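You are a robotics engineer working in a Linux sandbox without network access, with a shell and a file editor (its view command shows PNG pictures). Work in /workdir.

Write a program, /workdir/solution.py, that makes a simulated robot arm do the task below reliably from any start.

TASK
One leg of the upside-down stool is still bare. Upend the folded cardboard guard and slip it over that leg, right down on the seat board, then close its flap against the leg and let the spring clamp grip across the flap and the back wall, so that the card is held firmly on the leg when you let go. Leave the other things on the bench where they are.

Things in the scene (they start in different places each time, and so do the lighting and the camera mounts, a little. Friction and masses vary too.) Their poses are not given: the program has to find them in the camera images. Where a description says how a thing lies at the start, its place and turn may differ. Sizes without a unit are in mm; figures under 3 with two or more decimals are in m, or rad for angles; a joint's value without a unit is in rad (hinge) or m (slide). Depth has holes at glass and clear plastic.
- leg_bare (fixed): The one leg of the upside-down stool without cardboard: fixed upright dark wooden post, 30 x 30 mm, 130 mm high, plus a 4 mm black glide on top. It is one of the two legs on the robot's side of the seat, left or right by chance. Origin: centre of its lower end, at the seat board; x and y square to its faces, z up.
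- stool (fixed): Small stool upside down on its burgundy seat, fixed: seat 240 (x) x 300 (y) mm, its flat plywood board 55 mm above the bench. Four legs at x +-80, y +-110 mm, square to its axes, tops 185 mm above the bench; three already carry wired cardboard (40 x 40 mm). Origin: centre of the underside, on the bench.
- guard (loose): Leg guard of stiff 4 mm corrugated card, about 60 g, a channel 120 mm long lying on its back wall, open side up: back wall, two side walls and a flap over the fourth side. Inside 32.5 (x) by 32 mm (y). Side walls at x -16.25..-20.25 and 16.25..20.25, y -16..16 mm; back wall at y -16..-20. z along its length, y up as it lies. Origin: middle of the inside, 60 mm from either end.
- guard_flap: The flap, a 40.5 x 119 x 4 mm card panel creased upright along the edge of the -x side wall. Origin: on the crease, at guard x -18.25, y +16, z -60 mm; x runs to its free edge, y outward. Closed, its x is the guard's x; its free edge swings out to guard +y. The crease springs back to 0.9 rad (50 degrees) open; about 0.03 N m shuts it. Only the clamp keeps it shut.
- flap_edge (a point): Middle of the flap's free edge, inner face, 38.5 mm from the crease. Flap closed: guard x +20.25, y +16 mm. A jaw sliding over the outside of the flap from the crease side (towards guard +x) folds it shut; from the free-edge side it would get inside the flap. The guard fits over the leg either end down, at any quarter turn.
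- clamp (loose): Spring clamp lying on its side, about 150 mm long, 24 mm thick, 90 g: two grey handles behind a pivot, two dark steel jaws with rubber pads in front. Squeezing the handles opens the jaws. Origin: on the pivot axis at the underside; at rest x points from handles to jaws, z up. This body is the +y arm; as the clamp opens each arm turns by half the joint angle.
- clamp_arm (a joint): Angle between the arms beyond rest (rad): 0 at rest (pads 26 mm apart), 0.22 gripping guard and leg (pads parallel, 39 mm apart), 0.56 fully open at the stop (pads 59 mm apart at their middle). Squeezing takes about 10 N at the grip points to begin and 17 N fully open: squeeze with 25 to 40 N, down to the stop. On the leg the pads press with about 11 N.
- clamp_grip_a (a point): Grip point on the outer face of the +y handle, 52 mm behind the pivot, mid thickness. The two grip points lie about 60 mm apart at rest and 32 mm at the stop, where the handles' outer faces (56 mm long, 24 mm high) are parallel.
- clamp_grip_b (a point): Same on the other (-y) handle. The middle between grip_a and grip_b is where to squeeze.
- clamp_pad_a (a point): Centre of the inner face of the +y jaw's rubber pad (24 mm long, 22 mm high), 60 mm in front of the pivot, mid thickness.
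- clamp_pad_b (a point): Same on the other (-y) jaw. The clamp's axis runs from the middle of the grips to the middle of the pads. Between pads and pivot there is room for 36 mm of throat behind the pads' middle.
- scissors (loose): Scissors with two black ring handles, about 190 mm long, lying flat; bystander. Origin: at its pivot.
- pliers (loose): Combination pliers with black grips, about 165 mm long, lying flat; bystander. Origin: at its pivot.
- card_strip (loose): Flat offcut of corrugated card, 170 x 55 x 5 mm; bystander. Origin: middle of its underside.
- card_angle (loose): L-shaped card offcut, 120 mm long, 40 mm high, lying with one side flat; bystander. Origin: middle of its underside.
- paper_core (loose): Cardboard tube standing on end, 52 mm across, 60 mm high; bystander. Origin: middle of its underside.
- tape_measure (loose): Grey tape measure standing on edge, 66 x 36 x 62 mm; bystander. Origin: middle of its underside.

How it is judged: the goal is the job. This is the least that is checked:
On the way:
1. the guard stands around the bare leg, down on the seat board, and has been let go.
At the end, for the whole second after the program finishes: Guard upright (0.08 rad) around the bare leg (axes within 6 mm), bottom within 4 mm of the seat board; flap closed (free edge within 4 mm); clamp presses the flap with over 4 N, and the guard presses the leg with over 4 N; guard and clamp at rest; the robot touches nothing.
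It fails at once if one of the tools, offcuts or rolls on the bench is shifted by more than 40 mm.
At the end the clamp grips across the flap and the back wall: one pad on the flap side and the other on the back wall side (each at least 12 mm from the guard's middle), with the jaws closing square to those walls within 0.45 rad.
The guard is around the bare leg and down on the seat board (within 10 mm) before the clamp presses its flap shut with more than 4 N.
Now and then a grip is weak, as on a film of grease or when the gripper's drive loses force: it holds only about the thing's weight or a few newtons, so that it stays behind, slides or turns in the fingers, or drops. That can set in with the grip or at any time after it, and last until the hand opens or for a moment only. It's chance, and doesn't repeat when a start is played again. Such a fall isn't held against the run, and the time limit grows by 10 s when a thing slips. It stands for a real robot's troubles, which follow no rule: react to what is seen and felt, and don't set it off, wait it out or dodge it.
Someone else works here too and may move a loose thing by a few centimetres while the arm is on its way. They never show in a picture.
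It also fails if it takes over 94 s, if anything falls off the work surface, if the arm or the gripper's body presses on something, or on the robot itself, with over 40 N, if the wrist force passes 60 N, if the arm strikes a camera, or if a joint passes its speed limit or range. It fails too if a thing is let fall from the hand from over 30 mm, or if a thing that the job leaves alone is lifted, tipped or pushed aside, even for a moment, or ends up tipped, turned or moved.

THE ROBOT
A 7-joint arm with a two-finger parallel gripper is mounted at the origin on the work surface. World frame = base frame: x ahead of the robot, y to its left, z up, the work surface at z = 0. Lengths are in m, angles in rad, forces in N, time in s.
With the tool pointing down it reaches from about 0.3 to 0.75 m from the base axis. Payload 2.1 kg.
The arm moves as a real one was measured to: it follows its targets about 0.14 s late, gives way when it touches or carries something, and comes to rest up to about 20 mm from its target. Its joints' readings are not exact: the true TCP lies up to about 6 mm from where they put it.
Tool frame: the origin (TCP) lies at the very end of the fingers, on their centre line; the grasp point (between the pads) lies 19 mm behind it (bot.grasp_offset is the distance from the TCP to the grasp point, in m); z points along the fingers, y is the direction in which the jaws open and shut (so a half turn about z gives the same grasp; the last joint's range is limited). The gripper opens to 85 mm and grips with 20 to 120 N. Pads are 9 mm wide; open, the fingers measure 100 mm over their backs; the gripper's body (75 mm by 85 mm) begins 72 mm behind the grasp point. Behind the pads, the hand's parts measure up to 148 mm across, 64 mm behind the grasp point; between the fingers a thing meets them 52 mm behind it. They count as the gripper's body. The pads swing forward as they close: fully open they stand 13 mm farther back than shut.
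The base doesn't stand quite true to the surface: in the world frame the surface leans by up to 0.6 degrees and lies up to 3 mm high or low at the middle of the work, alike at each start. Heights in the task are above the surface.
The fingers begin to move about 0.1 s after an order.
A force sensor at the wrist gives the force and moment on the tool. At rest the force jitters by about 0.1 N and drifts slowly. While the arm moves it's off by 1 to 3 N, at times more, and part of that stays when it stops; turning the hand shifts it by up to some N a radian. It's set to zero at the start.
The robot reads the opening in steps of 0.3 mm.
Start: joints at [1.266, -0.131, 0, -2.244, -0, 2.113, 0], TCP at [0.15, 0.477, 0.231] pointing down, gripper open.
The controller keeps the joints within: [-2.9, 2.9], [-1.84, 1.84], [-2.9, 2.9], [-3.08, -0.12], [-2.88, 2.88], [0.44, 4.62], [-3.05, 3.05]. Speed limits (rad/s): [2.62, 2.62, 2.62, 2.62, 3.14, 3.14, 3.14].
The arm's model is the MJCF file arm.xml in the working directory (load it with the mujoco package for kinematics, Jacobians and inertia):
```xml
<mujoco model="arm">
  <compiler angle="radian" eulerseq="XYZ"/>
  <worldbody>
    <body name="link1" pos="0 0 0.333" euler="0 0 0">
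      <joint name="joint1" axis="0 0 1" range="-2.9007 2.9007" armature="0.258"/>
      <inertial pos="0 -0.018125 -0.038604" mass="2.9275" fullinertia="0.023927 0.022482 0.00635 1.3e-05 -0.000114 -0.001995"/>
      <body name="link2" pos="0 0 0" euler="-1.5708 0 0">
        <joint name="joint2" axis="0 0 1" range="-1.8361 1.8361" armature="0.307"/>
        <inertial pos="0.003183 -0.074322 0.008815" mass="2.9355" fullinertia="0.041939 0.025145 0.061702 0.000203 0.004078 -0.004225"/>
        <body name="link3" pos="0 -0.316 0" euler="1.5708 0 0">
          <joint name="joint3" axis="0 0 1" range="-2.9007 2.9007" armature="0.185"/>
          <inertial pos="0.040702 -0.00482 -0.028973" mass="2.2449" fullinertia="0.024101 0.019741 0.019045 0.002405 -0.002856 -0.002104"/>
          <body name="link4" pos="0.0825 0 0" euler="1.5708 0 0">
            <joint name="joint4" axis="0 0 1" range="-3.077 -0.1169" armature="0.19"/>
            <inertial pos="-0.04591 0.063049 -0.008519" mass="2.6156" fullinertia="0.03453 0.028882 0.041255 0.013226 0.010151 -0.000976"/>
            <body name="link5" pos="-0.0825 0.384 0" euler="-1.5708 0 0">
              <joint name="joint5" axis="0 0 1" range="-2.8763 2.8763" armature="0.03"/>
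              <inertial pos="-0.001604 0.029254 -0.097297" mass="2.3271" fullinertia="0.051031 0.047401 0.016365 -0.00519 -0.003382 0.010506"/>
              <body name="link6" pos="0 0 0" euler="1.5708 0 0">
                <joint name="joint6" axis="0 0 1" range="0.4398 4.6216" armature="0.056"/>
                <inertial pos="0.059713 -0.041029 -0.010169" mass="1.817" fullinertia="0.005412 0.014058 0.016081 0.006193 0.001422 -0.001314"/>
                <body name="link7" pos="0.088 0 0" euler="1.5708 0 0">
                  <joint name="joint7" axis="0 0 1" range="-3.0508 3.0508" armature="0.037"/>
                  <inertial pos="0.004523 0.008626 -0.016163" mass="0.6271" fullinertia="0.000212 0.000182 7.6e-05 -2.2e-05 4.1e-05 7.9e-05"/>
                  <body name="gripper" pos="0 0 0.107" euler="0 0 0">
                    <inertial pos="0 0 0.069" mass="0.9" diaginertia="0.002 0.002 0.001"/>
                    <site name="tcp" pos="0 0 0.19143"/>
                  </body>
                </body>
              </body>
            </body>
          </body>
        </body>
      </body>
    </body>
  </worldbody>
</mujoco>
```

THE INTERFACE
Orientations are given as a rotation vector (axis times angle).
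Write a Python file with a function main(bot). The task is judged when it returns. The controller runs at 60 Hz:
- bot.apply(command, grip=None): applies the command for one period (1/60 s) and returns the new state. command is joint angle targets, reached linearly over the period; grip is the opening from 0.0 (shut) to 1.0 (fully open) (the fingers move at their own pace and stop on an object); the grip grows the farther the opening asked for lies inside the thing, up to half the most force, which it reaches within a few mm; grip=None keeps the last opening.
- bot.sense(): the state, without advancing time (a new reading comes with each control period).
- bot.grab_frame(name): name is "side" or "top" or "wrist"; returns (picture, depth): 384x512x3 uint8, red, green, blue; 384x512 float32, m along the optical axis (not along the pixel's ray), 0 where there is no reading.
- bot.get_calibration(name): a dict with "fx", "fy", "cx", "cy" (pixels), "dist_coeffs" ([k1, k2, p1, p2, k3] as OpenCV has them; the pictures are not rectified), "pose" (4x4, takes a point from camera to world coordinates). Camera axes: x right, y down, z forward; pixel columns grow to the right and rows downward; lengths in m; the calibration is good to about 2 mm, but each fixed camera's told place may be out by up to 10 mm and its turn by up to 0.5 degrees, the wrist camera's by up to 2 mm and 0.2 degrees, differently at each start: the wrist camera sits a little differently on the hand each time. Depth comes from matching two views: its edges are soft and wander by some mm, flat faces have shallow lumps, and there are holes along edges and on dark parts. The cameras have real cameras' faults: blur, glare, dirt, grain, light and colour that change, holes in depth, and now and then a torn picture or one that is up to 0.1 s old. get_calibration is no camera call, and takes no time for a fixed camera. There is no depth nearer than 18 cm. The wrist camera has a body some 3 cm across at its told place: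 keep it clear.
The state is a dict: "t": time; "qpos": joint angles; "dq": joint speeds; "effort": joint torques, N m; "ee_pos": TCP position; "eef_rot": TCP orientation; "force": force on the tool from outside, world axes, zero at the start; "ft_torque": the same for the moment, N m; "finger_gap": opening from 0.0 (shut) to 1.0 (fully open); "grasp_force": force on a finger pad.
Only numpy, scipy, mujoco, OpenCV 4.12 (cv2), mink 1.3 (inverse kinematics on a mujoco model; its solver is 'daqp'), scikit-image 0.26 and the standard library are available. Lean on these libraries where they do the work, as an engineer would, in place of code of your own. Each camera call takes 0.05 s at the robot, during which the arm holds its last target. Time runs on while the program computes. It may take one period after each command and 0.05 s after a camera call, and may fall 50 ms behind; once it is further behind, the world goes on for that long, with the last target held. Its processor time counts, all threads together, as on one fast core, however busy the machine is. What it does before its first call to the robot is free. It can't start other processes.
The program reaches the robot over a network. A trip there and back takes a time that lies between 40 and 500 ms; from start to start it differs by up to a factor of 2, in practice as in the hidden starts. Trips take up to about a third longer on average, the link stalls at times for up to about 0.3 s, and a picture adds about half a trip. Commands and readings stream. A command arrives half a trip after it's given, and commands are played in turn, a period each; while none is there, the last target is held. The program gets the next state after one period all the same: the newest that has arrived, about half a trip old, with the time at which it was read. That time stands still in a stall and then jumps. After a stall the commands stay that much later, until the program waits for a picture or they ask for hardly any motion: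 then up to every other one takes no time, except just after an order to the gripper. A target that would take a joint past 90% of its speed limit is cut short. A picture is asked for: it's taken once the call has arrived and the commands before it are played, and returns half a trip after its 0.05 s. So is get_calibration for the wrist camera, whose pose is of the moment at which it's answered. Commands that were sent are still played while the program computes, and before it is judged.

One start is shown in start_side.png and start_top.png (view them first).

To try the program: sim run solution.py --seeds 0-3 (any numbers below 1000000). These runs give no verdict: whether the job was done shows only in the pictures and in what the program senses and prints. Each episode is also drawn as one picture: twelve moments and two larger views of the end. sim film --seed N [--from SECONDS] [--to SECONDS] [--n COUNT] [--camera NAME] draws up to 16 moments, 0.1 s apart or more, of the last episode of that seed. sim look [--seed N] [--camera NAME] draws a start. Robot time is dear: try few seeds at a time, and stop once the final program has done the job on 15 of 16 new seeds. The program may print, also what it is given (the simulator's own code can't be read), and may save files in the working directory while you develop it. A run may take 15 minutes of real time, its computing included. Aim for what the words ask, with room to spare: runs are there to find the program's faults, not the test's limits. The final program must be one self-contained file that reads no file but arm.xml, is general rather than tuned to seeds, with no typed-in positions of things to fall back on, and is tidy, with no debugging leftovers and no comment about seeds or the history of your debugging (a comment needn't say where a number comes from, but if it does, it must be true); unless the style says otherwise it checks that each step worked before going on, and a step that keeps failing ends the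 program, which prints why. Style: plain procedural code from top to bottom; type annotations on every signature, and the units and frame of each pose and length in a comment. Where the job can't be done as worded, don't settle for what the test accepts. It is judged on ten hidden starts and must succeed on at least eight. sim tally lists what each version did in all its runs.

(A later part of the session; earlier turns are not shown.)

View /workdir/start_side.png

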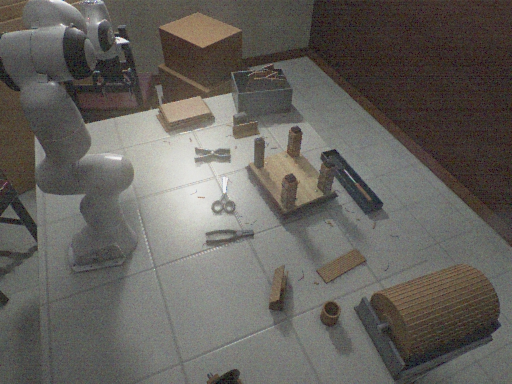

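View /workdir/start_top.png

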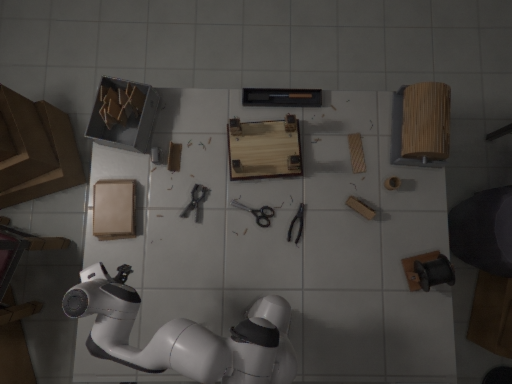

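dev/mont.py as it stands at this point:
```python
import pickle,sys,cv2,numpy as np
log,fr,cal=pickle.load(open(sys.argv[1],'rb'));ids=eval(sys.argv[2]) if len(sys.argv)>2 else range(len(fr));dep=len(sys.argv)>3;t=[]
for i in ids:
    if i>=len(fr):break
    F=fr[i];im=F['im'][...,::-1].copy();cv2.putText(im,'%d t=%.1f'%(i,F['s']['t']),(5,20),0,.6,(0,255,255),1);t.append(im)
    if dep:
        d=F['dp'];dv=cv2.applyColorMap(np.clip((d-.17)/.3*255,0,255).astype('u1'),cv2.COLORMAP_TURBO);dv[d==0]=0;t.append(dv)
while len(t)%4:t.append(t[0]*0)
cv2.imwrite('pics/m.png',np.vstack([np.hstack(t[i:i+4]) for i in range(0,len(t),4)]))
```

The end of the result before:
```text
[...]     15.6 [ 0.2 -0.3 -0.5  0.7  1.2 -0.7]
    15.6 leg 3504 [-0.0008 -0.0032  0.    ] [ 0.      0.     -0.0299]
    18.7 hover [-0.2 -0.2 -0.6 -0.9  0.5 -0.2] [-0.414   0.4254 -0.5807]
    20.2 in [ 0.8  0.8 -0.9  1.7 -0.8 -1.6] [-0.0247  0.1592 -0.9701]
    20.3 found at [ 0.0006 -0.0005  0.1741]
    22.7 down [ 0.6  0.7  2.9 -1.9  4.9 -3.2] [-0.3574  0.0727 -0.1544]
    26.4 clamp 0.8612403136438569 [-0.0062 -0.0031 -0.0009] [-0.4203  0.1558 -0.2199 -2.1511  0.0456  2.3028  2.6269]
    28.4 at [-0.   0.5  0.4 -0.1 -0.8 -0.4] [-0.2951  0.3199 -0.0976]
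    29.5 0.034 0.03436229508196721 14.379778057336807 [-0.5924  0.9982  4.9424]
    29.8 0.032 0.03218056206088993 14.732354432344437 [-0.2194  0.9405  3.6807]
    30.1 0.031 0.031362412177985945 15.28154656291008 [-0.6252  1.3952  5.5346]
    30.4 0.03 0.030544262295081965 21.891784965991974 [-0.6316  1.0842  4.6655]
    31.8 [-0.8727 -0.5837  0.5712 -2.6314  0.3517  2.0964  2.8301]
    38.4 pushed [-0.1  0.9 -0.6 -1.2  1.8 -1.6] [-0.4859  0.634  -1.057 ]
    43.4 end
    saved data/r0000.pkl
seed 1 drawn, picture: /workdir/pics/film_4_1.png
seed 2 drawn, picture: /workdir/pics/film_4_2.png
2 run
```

```bash
cd /workdir; python dev/mont.py data/r0001.pkl "range(1,21)"
```

View /workdir/pics/m.png

View /workdir/pics/film_4_1.png

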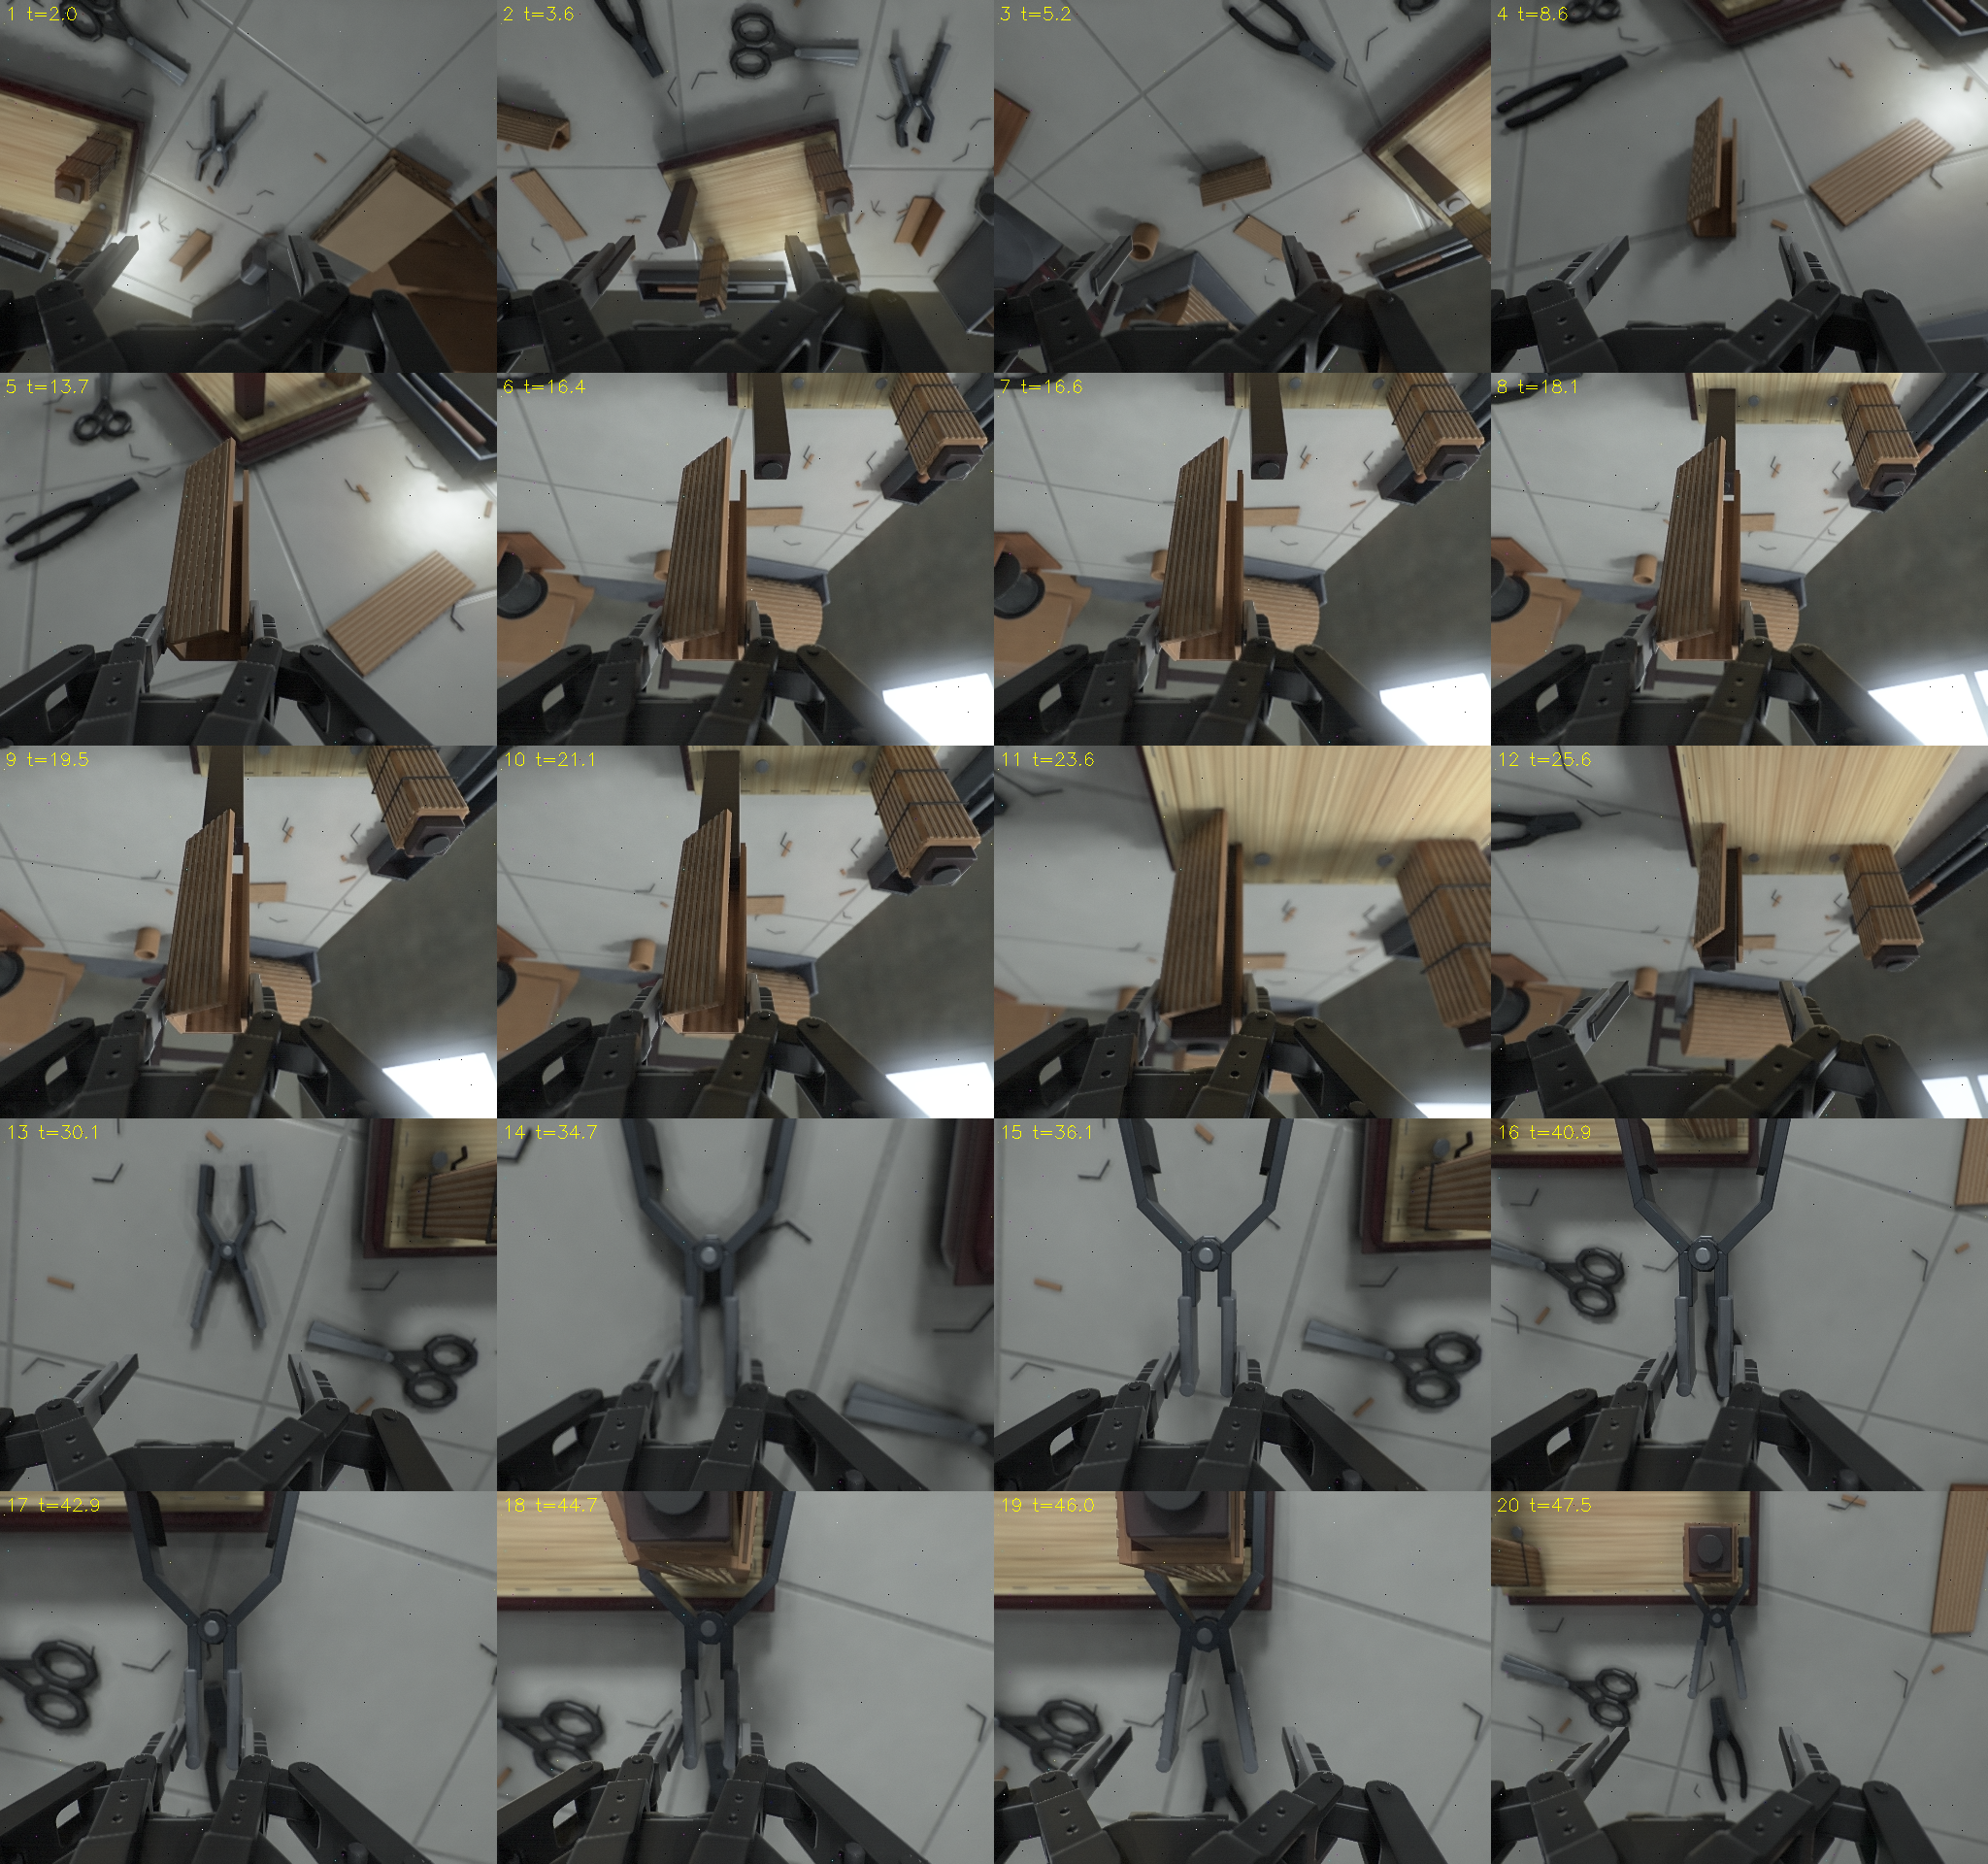

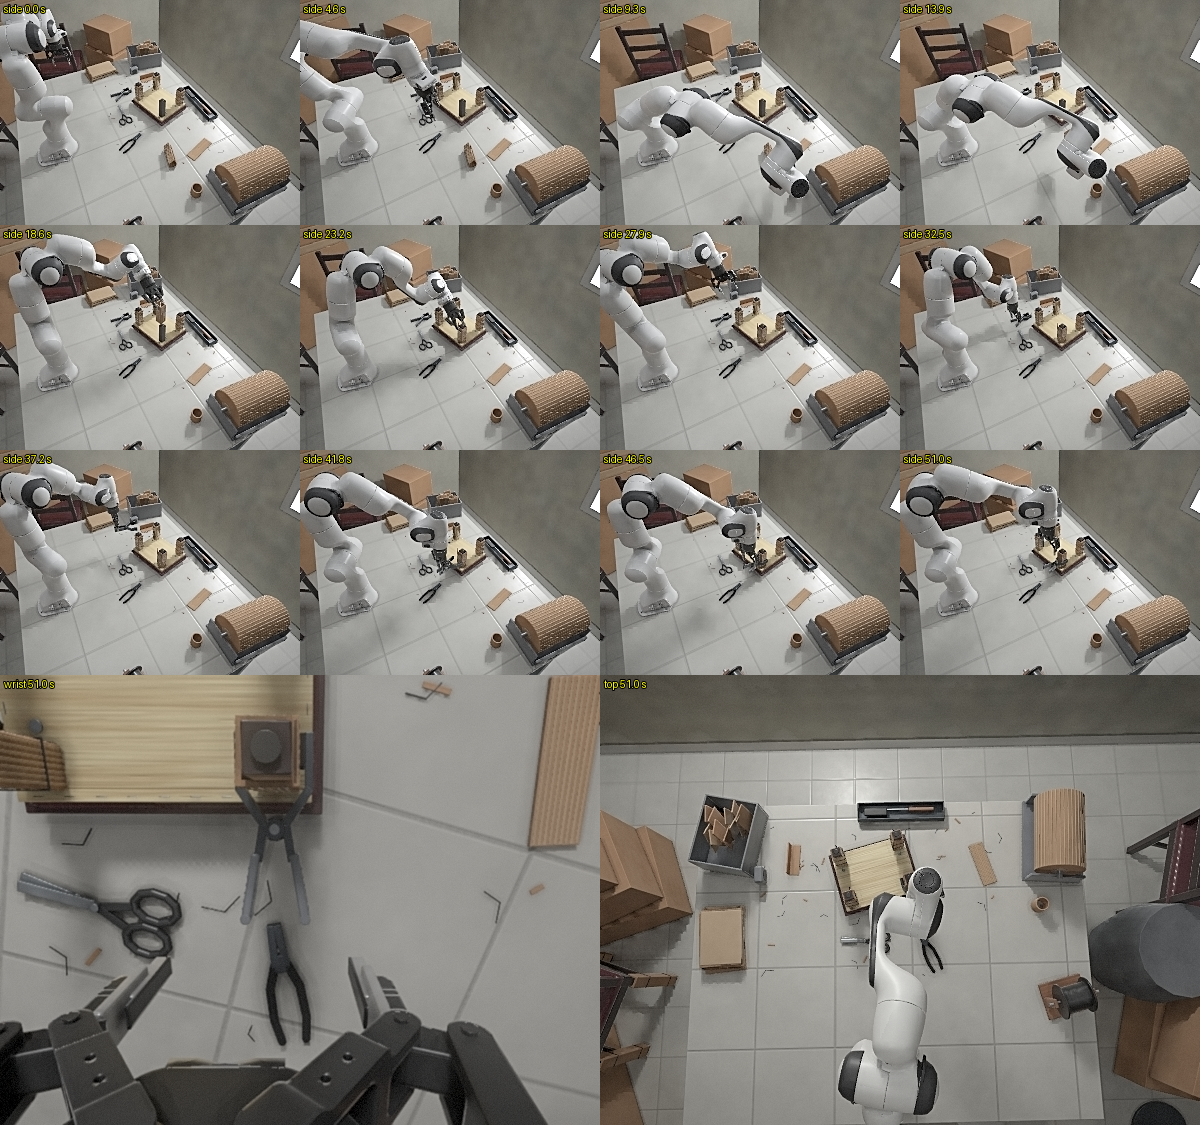

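```bash
cd /workdir; python dev/mont.py data/r0000.pkl "[4,5,6,9,12,13,15,21]" d; python - <<'E'
import pickle,numpy as np
np.set_printoptions(precision=2,suppress=True,linewidth=170)
log,fr,cal=pickle.load(open('data/r0001.pkl','rb'))
for c,s,g in log[::12]:
    if 9<s['t']<24 or 31<s['t']<47: print('%.1f %.1f %.1f %.1f'%(s['t'],g*85,s['finger_gap']*85,s['grasp_force']),s['force'],s['ft_torque'])
E
```

View /workdir/pics/m.png

```text
9.0 85.0 85.1 0.0 [-1.36  0.17  0.37] [-0.9   0.17 -0.02]
9.2 85.0 85.1 0.0 [-0.56  0.9   0.68] [-0.89  0.17 -0.02]
9.4 85.0 85.1 0.0 [-1.35  1.17  0.22] [-0.9   0.16 -0.02]
9.6 85.0 85.1 0.0 [-1.29  0.53  0.45] [-0.91  0.18 -0.01]
9.8 85.0 85.1 0.0 [-0.88  1.25  0.2 ] [-0.9   0.17 -0.02]
10.0 85.0 85.1 0.0 [-1.14  1.05 -0.19] [-0.91  0.18 -0.02]
10.2 85.0 85.1 0.0 [-1.07  0.79  0.21] [-0.9   0.17 -0.01]
10.4 85.0 85.1 0.0 [-1.07  0.86  0.3 ] [-0.91  0.16 -0.02]
10.6 45.0 85.1 0.0 [-1.02  0.9  -0.13] [-0.9   0.16 -0.01]
10.8 45.0 75.3 0.0 [-1.08  1.19 -0.05] [-0.9   0.15 -0.03]
11.0 45.0 46.1 0.0 [-0.91  0.97  0.22] [-0.91  0.16 -0.01]
11.2 41.0 45.0 0.0 [-1.11  0.74  0.11] [-0.91  0.17 -0.01]
11.4 41.0 41.2 5.6 [-0.54  0.96  0.99] [-0.77  0.09 -0.02]
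11.6 40.0 41.2 5.7 [-1.09  0.7   1.25] [-0.72  0.08 -0.02]
11.8 39.0 40.1 10.0 [-1.34  0.71  2.08] [-0.55  0.09  0.04]
12.0 39.0 39.5 27.1 [-1.25  0.83  2.37] [-0.44  0.02  0.04]
12.2 38.0 39.5 27.1 [-1.37  0.67  2.65] [-0.46  0.04  0.05]
12.4 38.0 39.0 46.3 [-2.06  0.71  3.27] [-0.38  0.16  0.16]
12.6 38.0 39.0 46.2 [-1.1   0.94 -1.03] [-1.11  0.22 -0.02]
12.8 38.0 39.0 46.2 [-1.27  0.95 -1.26] [-1.13  0.22 -0.02]
13.0 38.0 39.0 46.2 [-1.94  1.16  0.1 ] [-1.05  0.2  -0.02]
13.2 38.0 39.0 46.2 [-0.34  0.83  0.75] [-0.99  0.19 -0.02]
13.4 38.0 39.0 46.2 [-1.02  0.79  0.04] [-1.    0.19 -0.01]
13.8 38.0 39.0 46.2 [-1.13  1.   -0.53] [-1.05  0.19 -0.02]
14.0 38.0 39.0 46.2 [-1.64  0.42 -0.67] [-1.12  0.2  -0.02]
14.2 38.0 39.0 46.2 [-0.5  -0.93 -0.29] [-1.12  0.15  0.02]
14.4 38.0 39.0 46.2 [-1.4  -0.44  0.15] [-0.92 -0.1  -0.02]
14.6 38.0 39.0 46.2 [-1.13  1.3  -0.63] [-0.55 -0.35 -0.01]
14.8 38.0 39.0 46.2 [0.48 0.44 0.13] [-0.04 -0.44 -0.01]
15.0 38.0 39.0 46.2 [-0.47  1.56  1.08] [ 0.47 -0.4  -0.02]
15.2 38.0 39.0 46.2 [-1.19  2.1  -1.47] [ 0.84 -0.22 -0.02]
15.4 38.0 39.0 46.3 [-0.68  1.71 -0.7 ] [ 1.07  0.01 -0.02]
15.6 38.0 39.0 46.3 [-2.29  1.98 -1.63] [ 1.15  0.15 -0.02]
15.8 38.0 39.0 46.3 [-1.8   1.84 -1.66] [ 1.14  0.19 -0.03]
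16.0 38.0 39.0 46.3 [-1.52  1.16 -1.21] [ 1.09  0.17 -0.02]
16.2 38.0 39.0 46.3 [-1.52  1.46 -1.02] [ 1.08  0.16 -0.02]
16.7 38.0 39.0 46.3 [-1.5   1.28 -1.03] [ 1.1   0.17 -0.03]
16.9 38.0 39.0 46.3 [-1.59  0.81 -1.16] [ 1.06  0.22 -0.08]
17.1 38.0 39.0 46.3 [-1.25  1.57 -1.43] [ 1.11  0.16 -0.01]
17.3 38.0 39.0 46.3 [-0.71  1.58 -1.44] [1.15 0.14 0.02]
17.5 38.0 39.0 46.3 [-0.96  1.16 -1.26] [ 1.1   0.17 -0.01]
17.7 38.0 39.0 46.3 [-1.24  1.68 -1.38] [ 1.09  0.18 -0.02]
17.9 38.0 39.0 46.3 [-0.97  1.76 -0.68] [1.09 0.12 0.02]
18.2 38.0 39.0 46.3 [-1.26  1.77 -0.75] [ 1.1   0.18 -0.02]
18.4 38.0 39.0 46.3 [-1.99  2.36 -0.54] [ 1.11  0.18 -0.02]
18.6 38.0 39.0 46.3 [-1.29  1.36 -1.56] [ 1.09  0.18 -0.02]
18.9 38.0 39.0 46.3 [-0.75  1.   -1.44] [ 1.08  0.17 -0.01]
19.1 38.0 39.0 46.3 [-1.27  1.51 -1.45] [ 1.11  0.19 -0.01]
19.2 38.0 39.0 46.3 [-1.26  1.1  -0.26] [ 1.05  0.16 -0.02]
19.6 38.0 39.0 46.3 [-1.45  1.26 -1.15] [ 1.1   0.17 -0.03]
19.8 38.0 39.0 46.3 [-1.26  0.93 -0.84] [ 1.08  0.16 -0.02]
20.0 38.0 39.0 46.3 [-1.47  1.33 -0.9 ] [ 1.07  0.17 -0.02]
20.2 38.0 39.0 46.3 [-1.49  1.9  -1.08] [ 1.12  0.18 -0.02]
20.4 38.0 39.0 46.3 [-0.91  1.46 -1.65] [1.11 0.03 0.08]
20.6 38.0 39.0 46.3 [-1.13  1.39 -1.25] [1.11 0.11 0.02]
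20.8 38.0 39.0 46.3 [-0.98  1.4  -0.99] [1.17 0.09 0.07]
21.2 38.0 39.0 46.3 [-1.29  1.35 -1.21] [1.15 0.11 0.03]
21.4 38.0 39.0 46.3 [-0.75  1.27 -0.72] [1.08 0.04 0.07]
21.6 38.0 39.0 46.3 [-1.47  0.94 -0.69] [ 1.07  0.14 -0.  ]
21.8 38.0 39.0 46.3 [-1.27  1.31 -0.71] [ 1.09  0.17 -0.02]
22.0 38.0 39.0 46.3 [-1.66  1.24 -1.3 ] [ 1.09  0.17 -0.02]
22.2 38.0 39.0 46.3 [-1.01  1.83 -1.14] [ 1.11  0.17 -0.03]
22.4 38.0 39.0 46.3 [-1.82  1.46 -1.21] [ 1.11  0.17 -0.02]
22.6 38.0 39.0 46.3 [-1.19  1.69 -1.44] [ 1.12  0.18 -0.03]
22.8 38.0 39.0 46.3 [-1.36  1.34 -0.97] [ 1.12  0.18 -0.02]
23.0 38.0 39.0 46.3 [-1.63  1.63  0.04] [ 0.95  0.22 -0.07]
23.2 38.0 39.0 46.3 [-1.53  1.55  0.18] [ 0.93  0.24 -0.08]
23.4 38.0 39.0 46.3 [-1.57  1.52  0.1 ] [ 0.94  0.23 -0.09]
23.7 85.0 39.0 46.3 [-1.69  1.71 -0.01] [ 0.93  0.24 -0.08]
23.9 85.0 64.6 0.0 [-1.42  1.54 -0.43] [ 0.98  0.16 -0.03]
31.1 85.0 85.1 0.0 [-0.23  1.81 -0.53] [-0.03 -0.11 -0.04]
31.4 85.0 85.1 0.0 [-0.03  1.62  0.3 ] [-0.03 -0.11 -0.03]
31.6 85.0 85.1 0.0 [-0.12  1.62 -0.13] [-0.03 -0.09 -0.02]
31.8 85.0 85.1 0.0 [-0.49  1.3  -0.35] [-0.08 -0.06 -0.03]
31.9 85.0 85.1 0.0 [-0.29  1.8  -0.02] [-0.03 -0.11 -0.03]
32.1 85.0 85.1 0.0 [-0.21  1.58  0.05] [-0.03 -0.1  -0.02]
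32.4 85.0 85.1 0.0 [-0.31  1.64  0.19] [-0.02 -0.09 -0.03]
32.5 85.0 85.1 0.0 [-0.41  1.72  0.23] [-0.03 -0.09 -0.03]
32.8 58.0 82.6 0.0 [-0.48  1.46  0.03] [-0.03 -0.1  -0.03]
33.0 50.4 57.5 10.0 [-0.67  1.29  1.6 ] [-0.12 -0.02 -0.03]
33.1 42.9 49.9 11.8 [-1.28  1.41  6.89] [-0.09  0.18 -0.02]
33.4 35.3 42.3 13.3 [-1.19  1.53  7.13] [-0.03  0.17 -0.01]
33.5 34.0 34.9 14.9 [-1.05  2.24  7.46] [ 0.12  0.11 -0.03]
33.8 32.0 34.4 14.8 [-0.93  2.13  6.07] [ 0.18  0.07 -0.03]
34.0 32.0 32.5 15.2 [-0.74  2.07  5.23] [ 0.25  0.04 -0.03]
34.1 31.0 32.5 15.2 [-0.66  2.22  4.79] [ 0.25  0.04 -0.02]
34.4 30.0 31.4 15.7 [-0.66  2.11  6.47] [ 0.29  0.1  -0.03]
34.5 30.0 30.5 22.5 [-1.37  1.94  5.9 ] [ 0.19  0.22 -0.02]
34.9 30.0 30.5 22.3 [0.26 1.58 3.53] [ 0.07 -0.26 -0.03]
35.1 30.0 30.5 22.2 [-0.24  1.32 -1.87] [-0.07 -0.02 -0.03]
35.3 30.0 30.5 22.2 [ 0.6   1.32 -1.63] [-0.04 -0.06 -0.02]
35.5 30.0 30.5 22.2 [0.57 0.71 0.47] [-0.03 -0.06 -0.02]
35.7 30.0 30.5 22.2 [0.04 0.96 0.82] [-0.04 -0.05 -0.03]
35.9 30.0 30.5 22.2 [-0.44  1.56 -0.81] [-0.07 -0.02 -0.03]
36.3 30.0 30.5 22.2 [-0.35  1.73 -0.77] [-0.03 -0.06 -0.03]
36.5 30.0 30.5 22.2 [-0.48  1.27 -0.9 ] [-0.04 -0.03 -0.03]
36.7 30.0 30.5 22.2 [-0.1   1.49 -0.42] [-0.05 -0.02 -0.03]
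36.9 30.0 30.5 22.2 [-0.03  1.63 -1.07] [-0.04  0.02 -0.01]
37.1 30.0 30.5 22.2 [-0.39  1.6  -1.59] [-0.06  0.07 -0.02]
37.3 30.0 30.5 22.2 [-0.31  1.8  -0.23] [-0.08  0.14 -0.02]
37.5 30.0 30.5 22.2 [ 0.67  1.57 -0.22] [-0.1   0.22 -0.  ]
37.7 30.0 30.5 22.2 [ 0.59  1.46 -0.43] [-0.11  0.33 -0.01]
37.9 30.0 30.5 22.2 [ 0.5  -0.52 -0.08] [-0.1   0.43 -0.  ]
38.1 30.0 30.5 22.2 [-1.58  0.92 -1.38] [-0.07  0.51  0.  ]
38.3 30.0 30.5 22.2 [ 0.44  0.15 -0.56] [-0.    0.57 -0.01]
38.5 30.0 30.5 22.2 [-1.59  1.15 -0.23] [ 0.05  0.57 -0.01]
38.7 30.0 30.5 22.2 [-1.28  0.9  -0.77] [ 0.11  0.48 -0.01]
38.9 30.0 30.5 22.2 [-1.48  0.77 -1.95] [ 0.12  0.45 -0.01]
39.1 30.0 30.5 22.2 [-2.21  1.49 -1.51] [ 0.12  0.35 -0.03]
39.3 30.0 30.5 22.2 [-1.99  1.48 -0.65] [ 0.1   0.24 -0.03]
39.5 30.0 30.5 22.2 [-1.07  2.97 -1.39] [ 0.06  0.16 -0.04]
39.7 30.0 30.5 22.2 [-0.42  1.61 -1.23] [ 0.02  0.09 -0.04]
39.9 30.0 30.5 22.2 [-1.12  0.98 -0.35] [-0.01  0.03 -0.04]
40.1 30.0 30.5 22.2 [-0.41  0.94 -1.52] [-0.04 -0.01 -0.03]
40.3 30.0 30.5 22.2 [ 0.26  1.81 -1.04] [-0.04 -0.04 -0.02]
40.5 30.0 30.5 22.2 [-0.15  1.59 -0.87] [-0.05 -0.04 -0.03]
40.7 30.0 30.5 22.2 [-0.18  1.49 -0.75] [-0.05 -0.04 -0.03]
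41.0 30.0 30.5 22.2 [-0.44  1.82 -0.51] [-0.03 -0.02 -0.02]
41.2 30.0 30.5 22.2 [-0.08  1.32 -0.24] [-0.02 -0.04 -0.03]
41.4 30.0 30.5 22.2 [-0.38  1.47  0.67] [-0.04 -0.04 -0.03]
41.6 30.0 30.5 22.2 [-0.12  1.2  -1.55] [-0.05 -0.05 -0.02]
41.8 30.0 30.5 22.2 [-0.05  1.3  -1.38] [-0.04 -0.06 -0.02]
42.0 30.0 30.5 22.2 [-0.14  1.81 -1.27] [-0.05 -0.06 -0.03]
42.2 30.0 30.5 22.2 [-0.31  1.44 -0.94] [-0.02 -0.06 -0.03]
42.4 30.0 30.5 22.2 [-0.17  1.76 -0.83] [-0.04 -0.05 -0.02]
42.6 30.0 30.5 22.2 [-0.15  1.57 -0.76] [-0.06 -0.05 -0.03]
43.0 30.0 30.5 22.2 [-0.26  1.63 -1.02] [-0.04 -0.05 -0.02]
43.2 30.0 30.5 22.2 [-0.41  1.63 -0.82] [-0.05 -0.02 -0.03]
43.4 30.0 30.5 22.2 [-0.87  1.48 -0.51] [-0.03 -0.01 -0.03]
43.6 30.0 30.5 22.2 [-0.59  1.51 -0.64] [-0.04 -0.04 -0.03]
43.8 30.0 30.5 22.1 [-0.88  2.15 -0.59] [0.02 0.14 0.05]
44.0 30.0 30.5 22.1 [-0.41  2.22 -0.92] [0.04 0.06 0.03]
44.2 30.0 30.5 22.1 [-0.33  2.   -0.65] [0.05 0.02 0.02]
44.4 30.0 30.5 22.1 [-0.53  2.32 -1.05] [ 0.11 -0.01  0.03]
44.7 32.4 30.5 22.1 [-0.16  2.08 -1.32] [ 0.1  -0.03  0.03]
44.9 39.8 33.5 13.9 [-0.3   2.03 -1.03] [ 0.13 -0.03  0.05]
45.1 47.1 40.9 12.2 [ 0.05  2.41 -0.81] [ 0.2  -0.09  0.06]
45.3 54.5 48.0 10.3 [ 0.6   1.08 -0.65] [-0.14 -0.31 -0.08]
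45.5 85.0 55.4 0.0 [0.05 1.48 0.04] [-0.02 -0.12 -0.02]
45.7 85.0 70.9 0.0 [-0.13  1.28  0.1 ] [-0.03 -0.1  -0.03]
46.1 85.0 85.1 0.0 [ 0.04  1.52 -0.09] [-0.03 -0.1  -0.03]
46.3 85.0 85.1 0.0 [-0.28  1.61 -0.69] [-0.03 -0.11 -0.03]
46.5 85.0 85.1 0.0 [-0.97  2.24  0.07] [-0.01 -0.1  -0.02]
46.7 85.0 85.1 0.0 [ 0.28  1.12 -0.75] [-0.01 -0.1  -0.03]
46.9 85.0 85.1 0.0 [-0.43  1.84  0.2 ] [-0.01 -0.09 -0.03]
```

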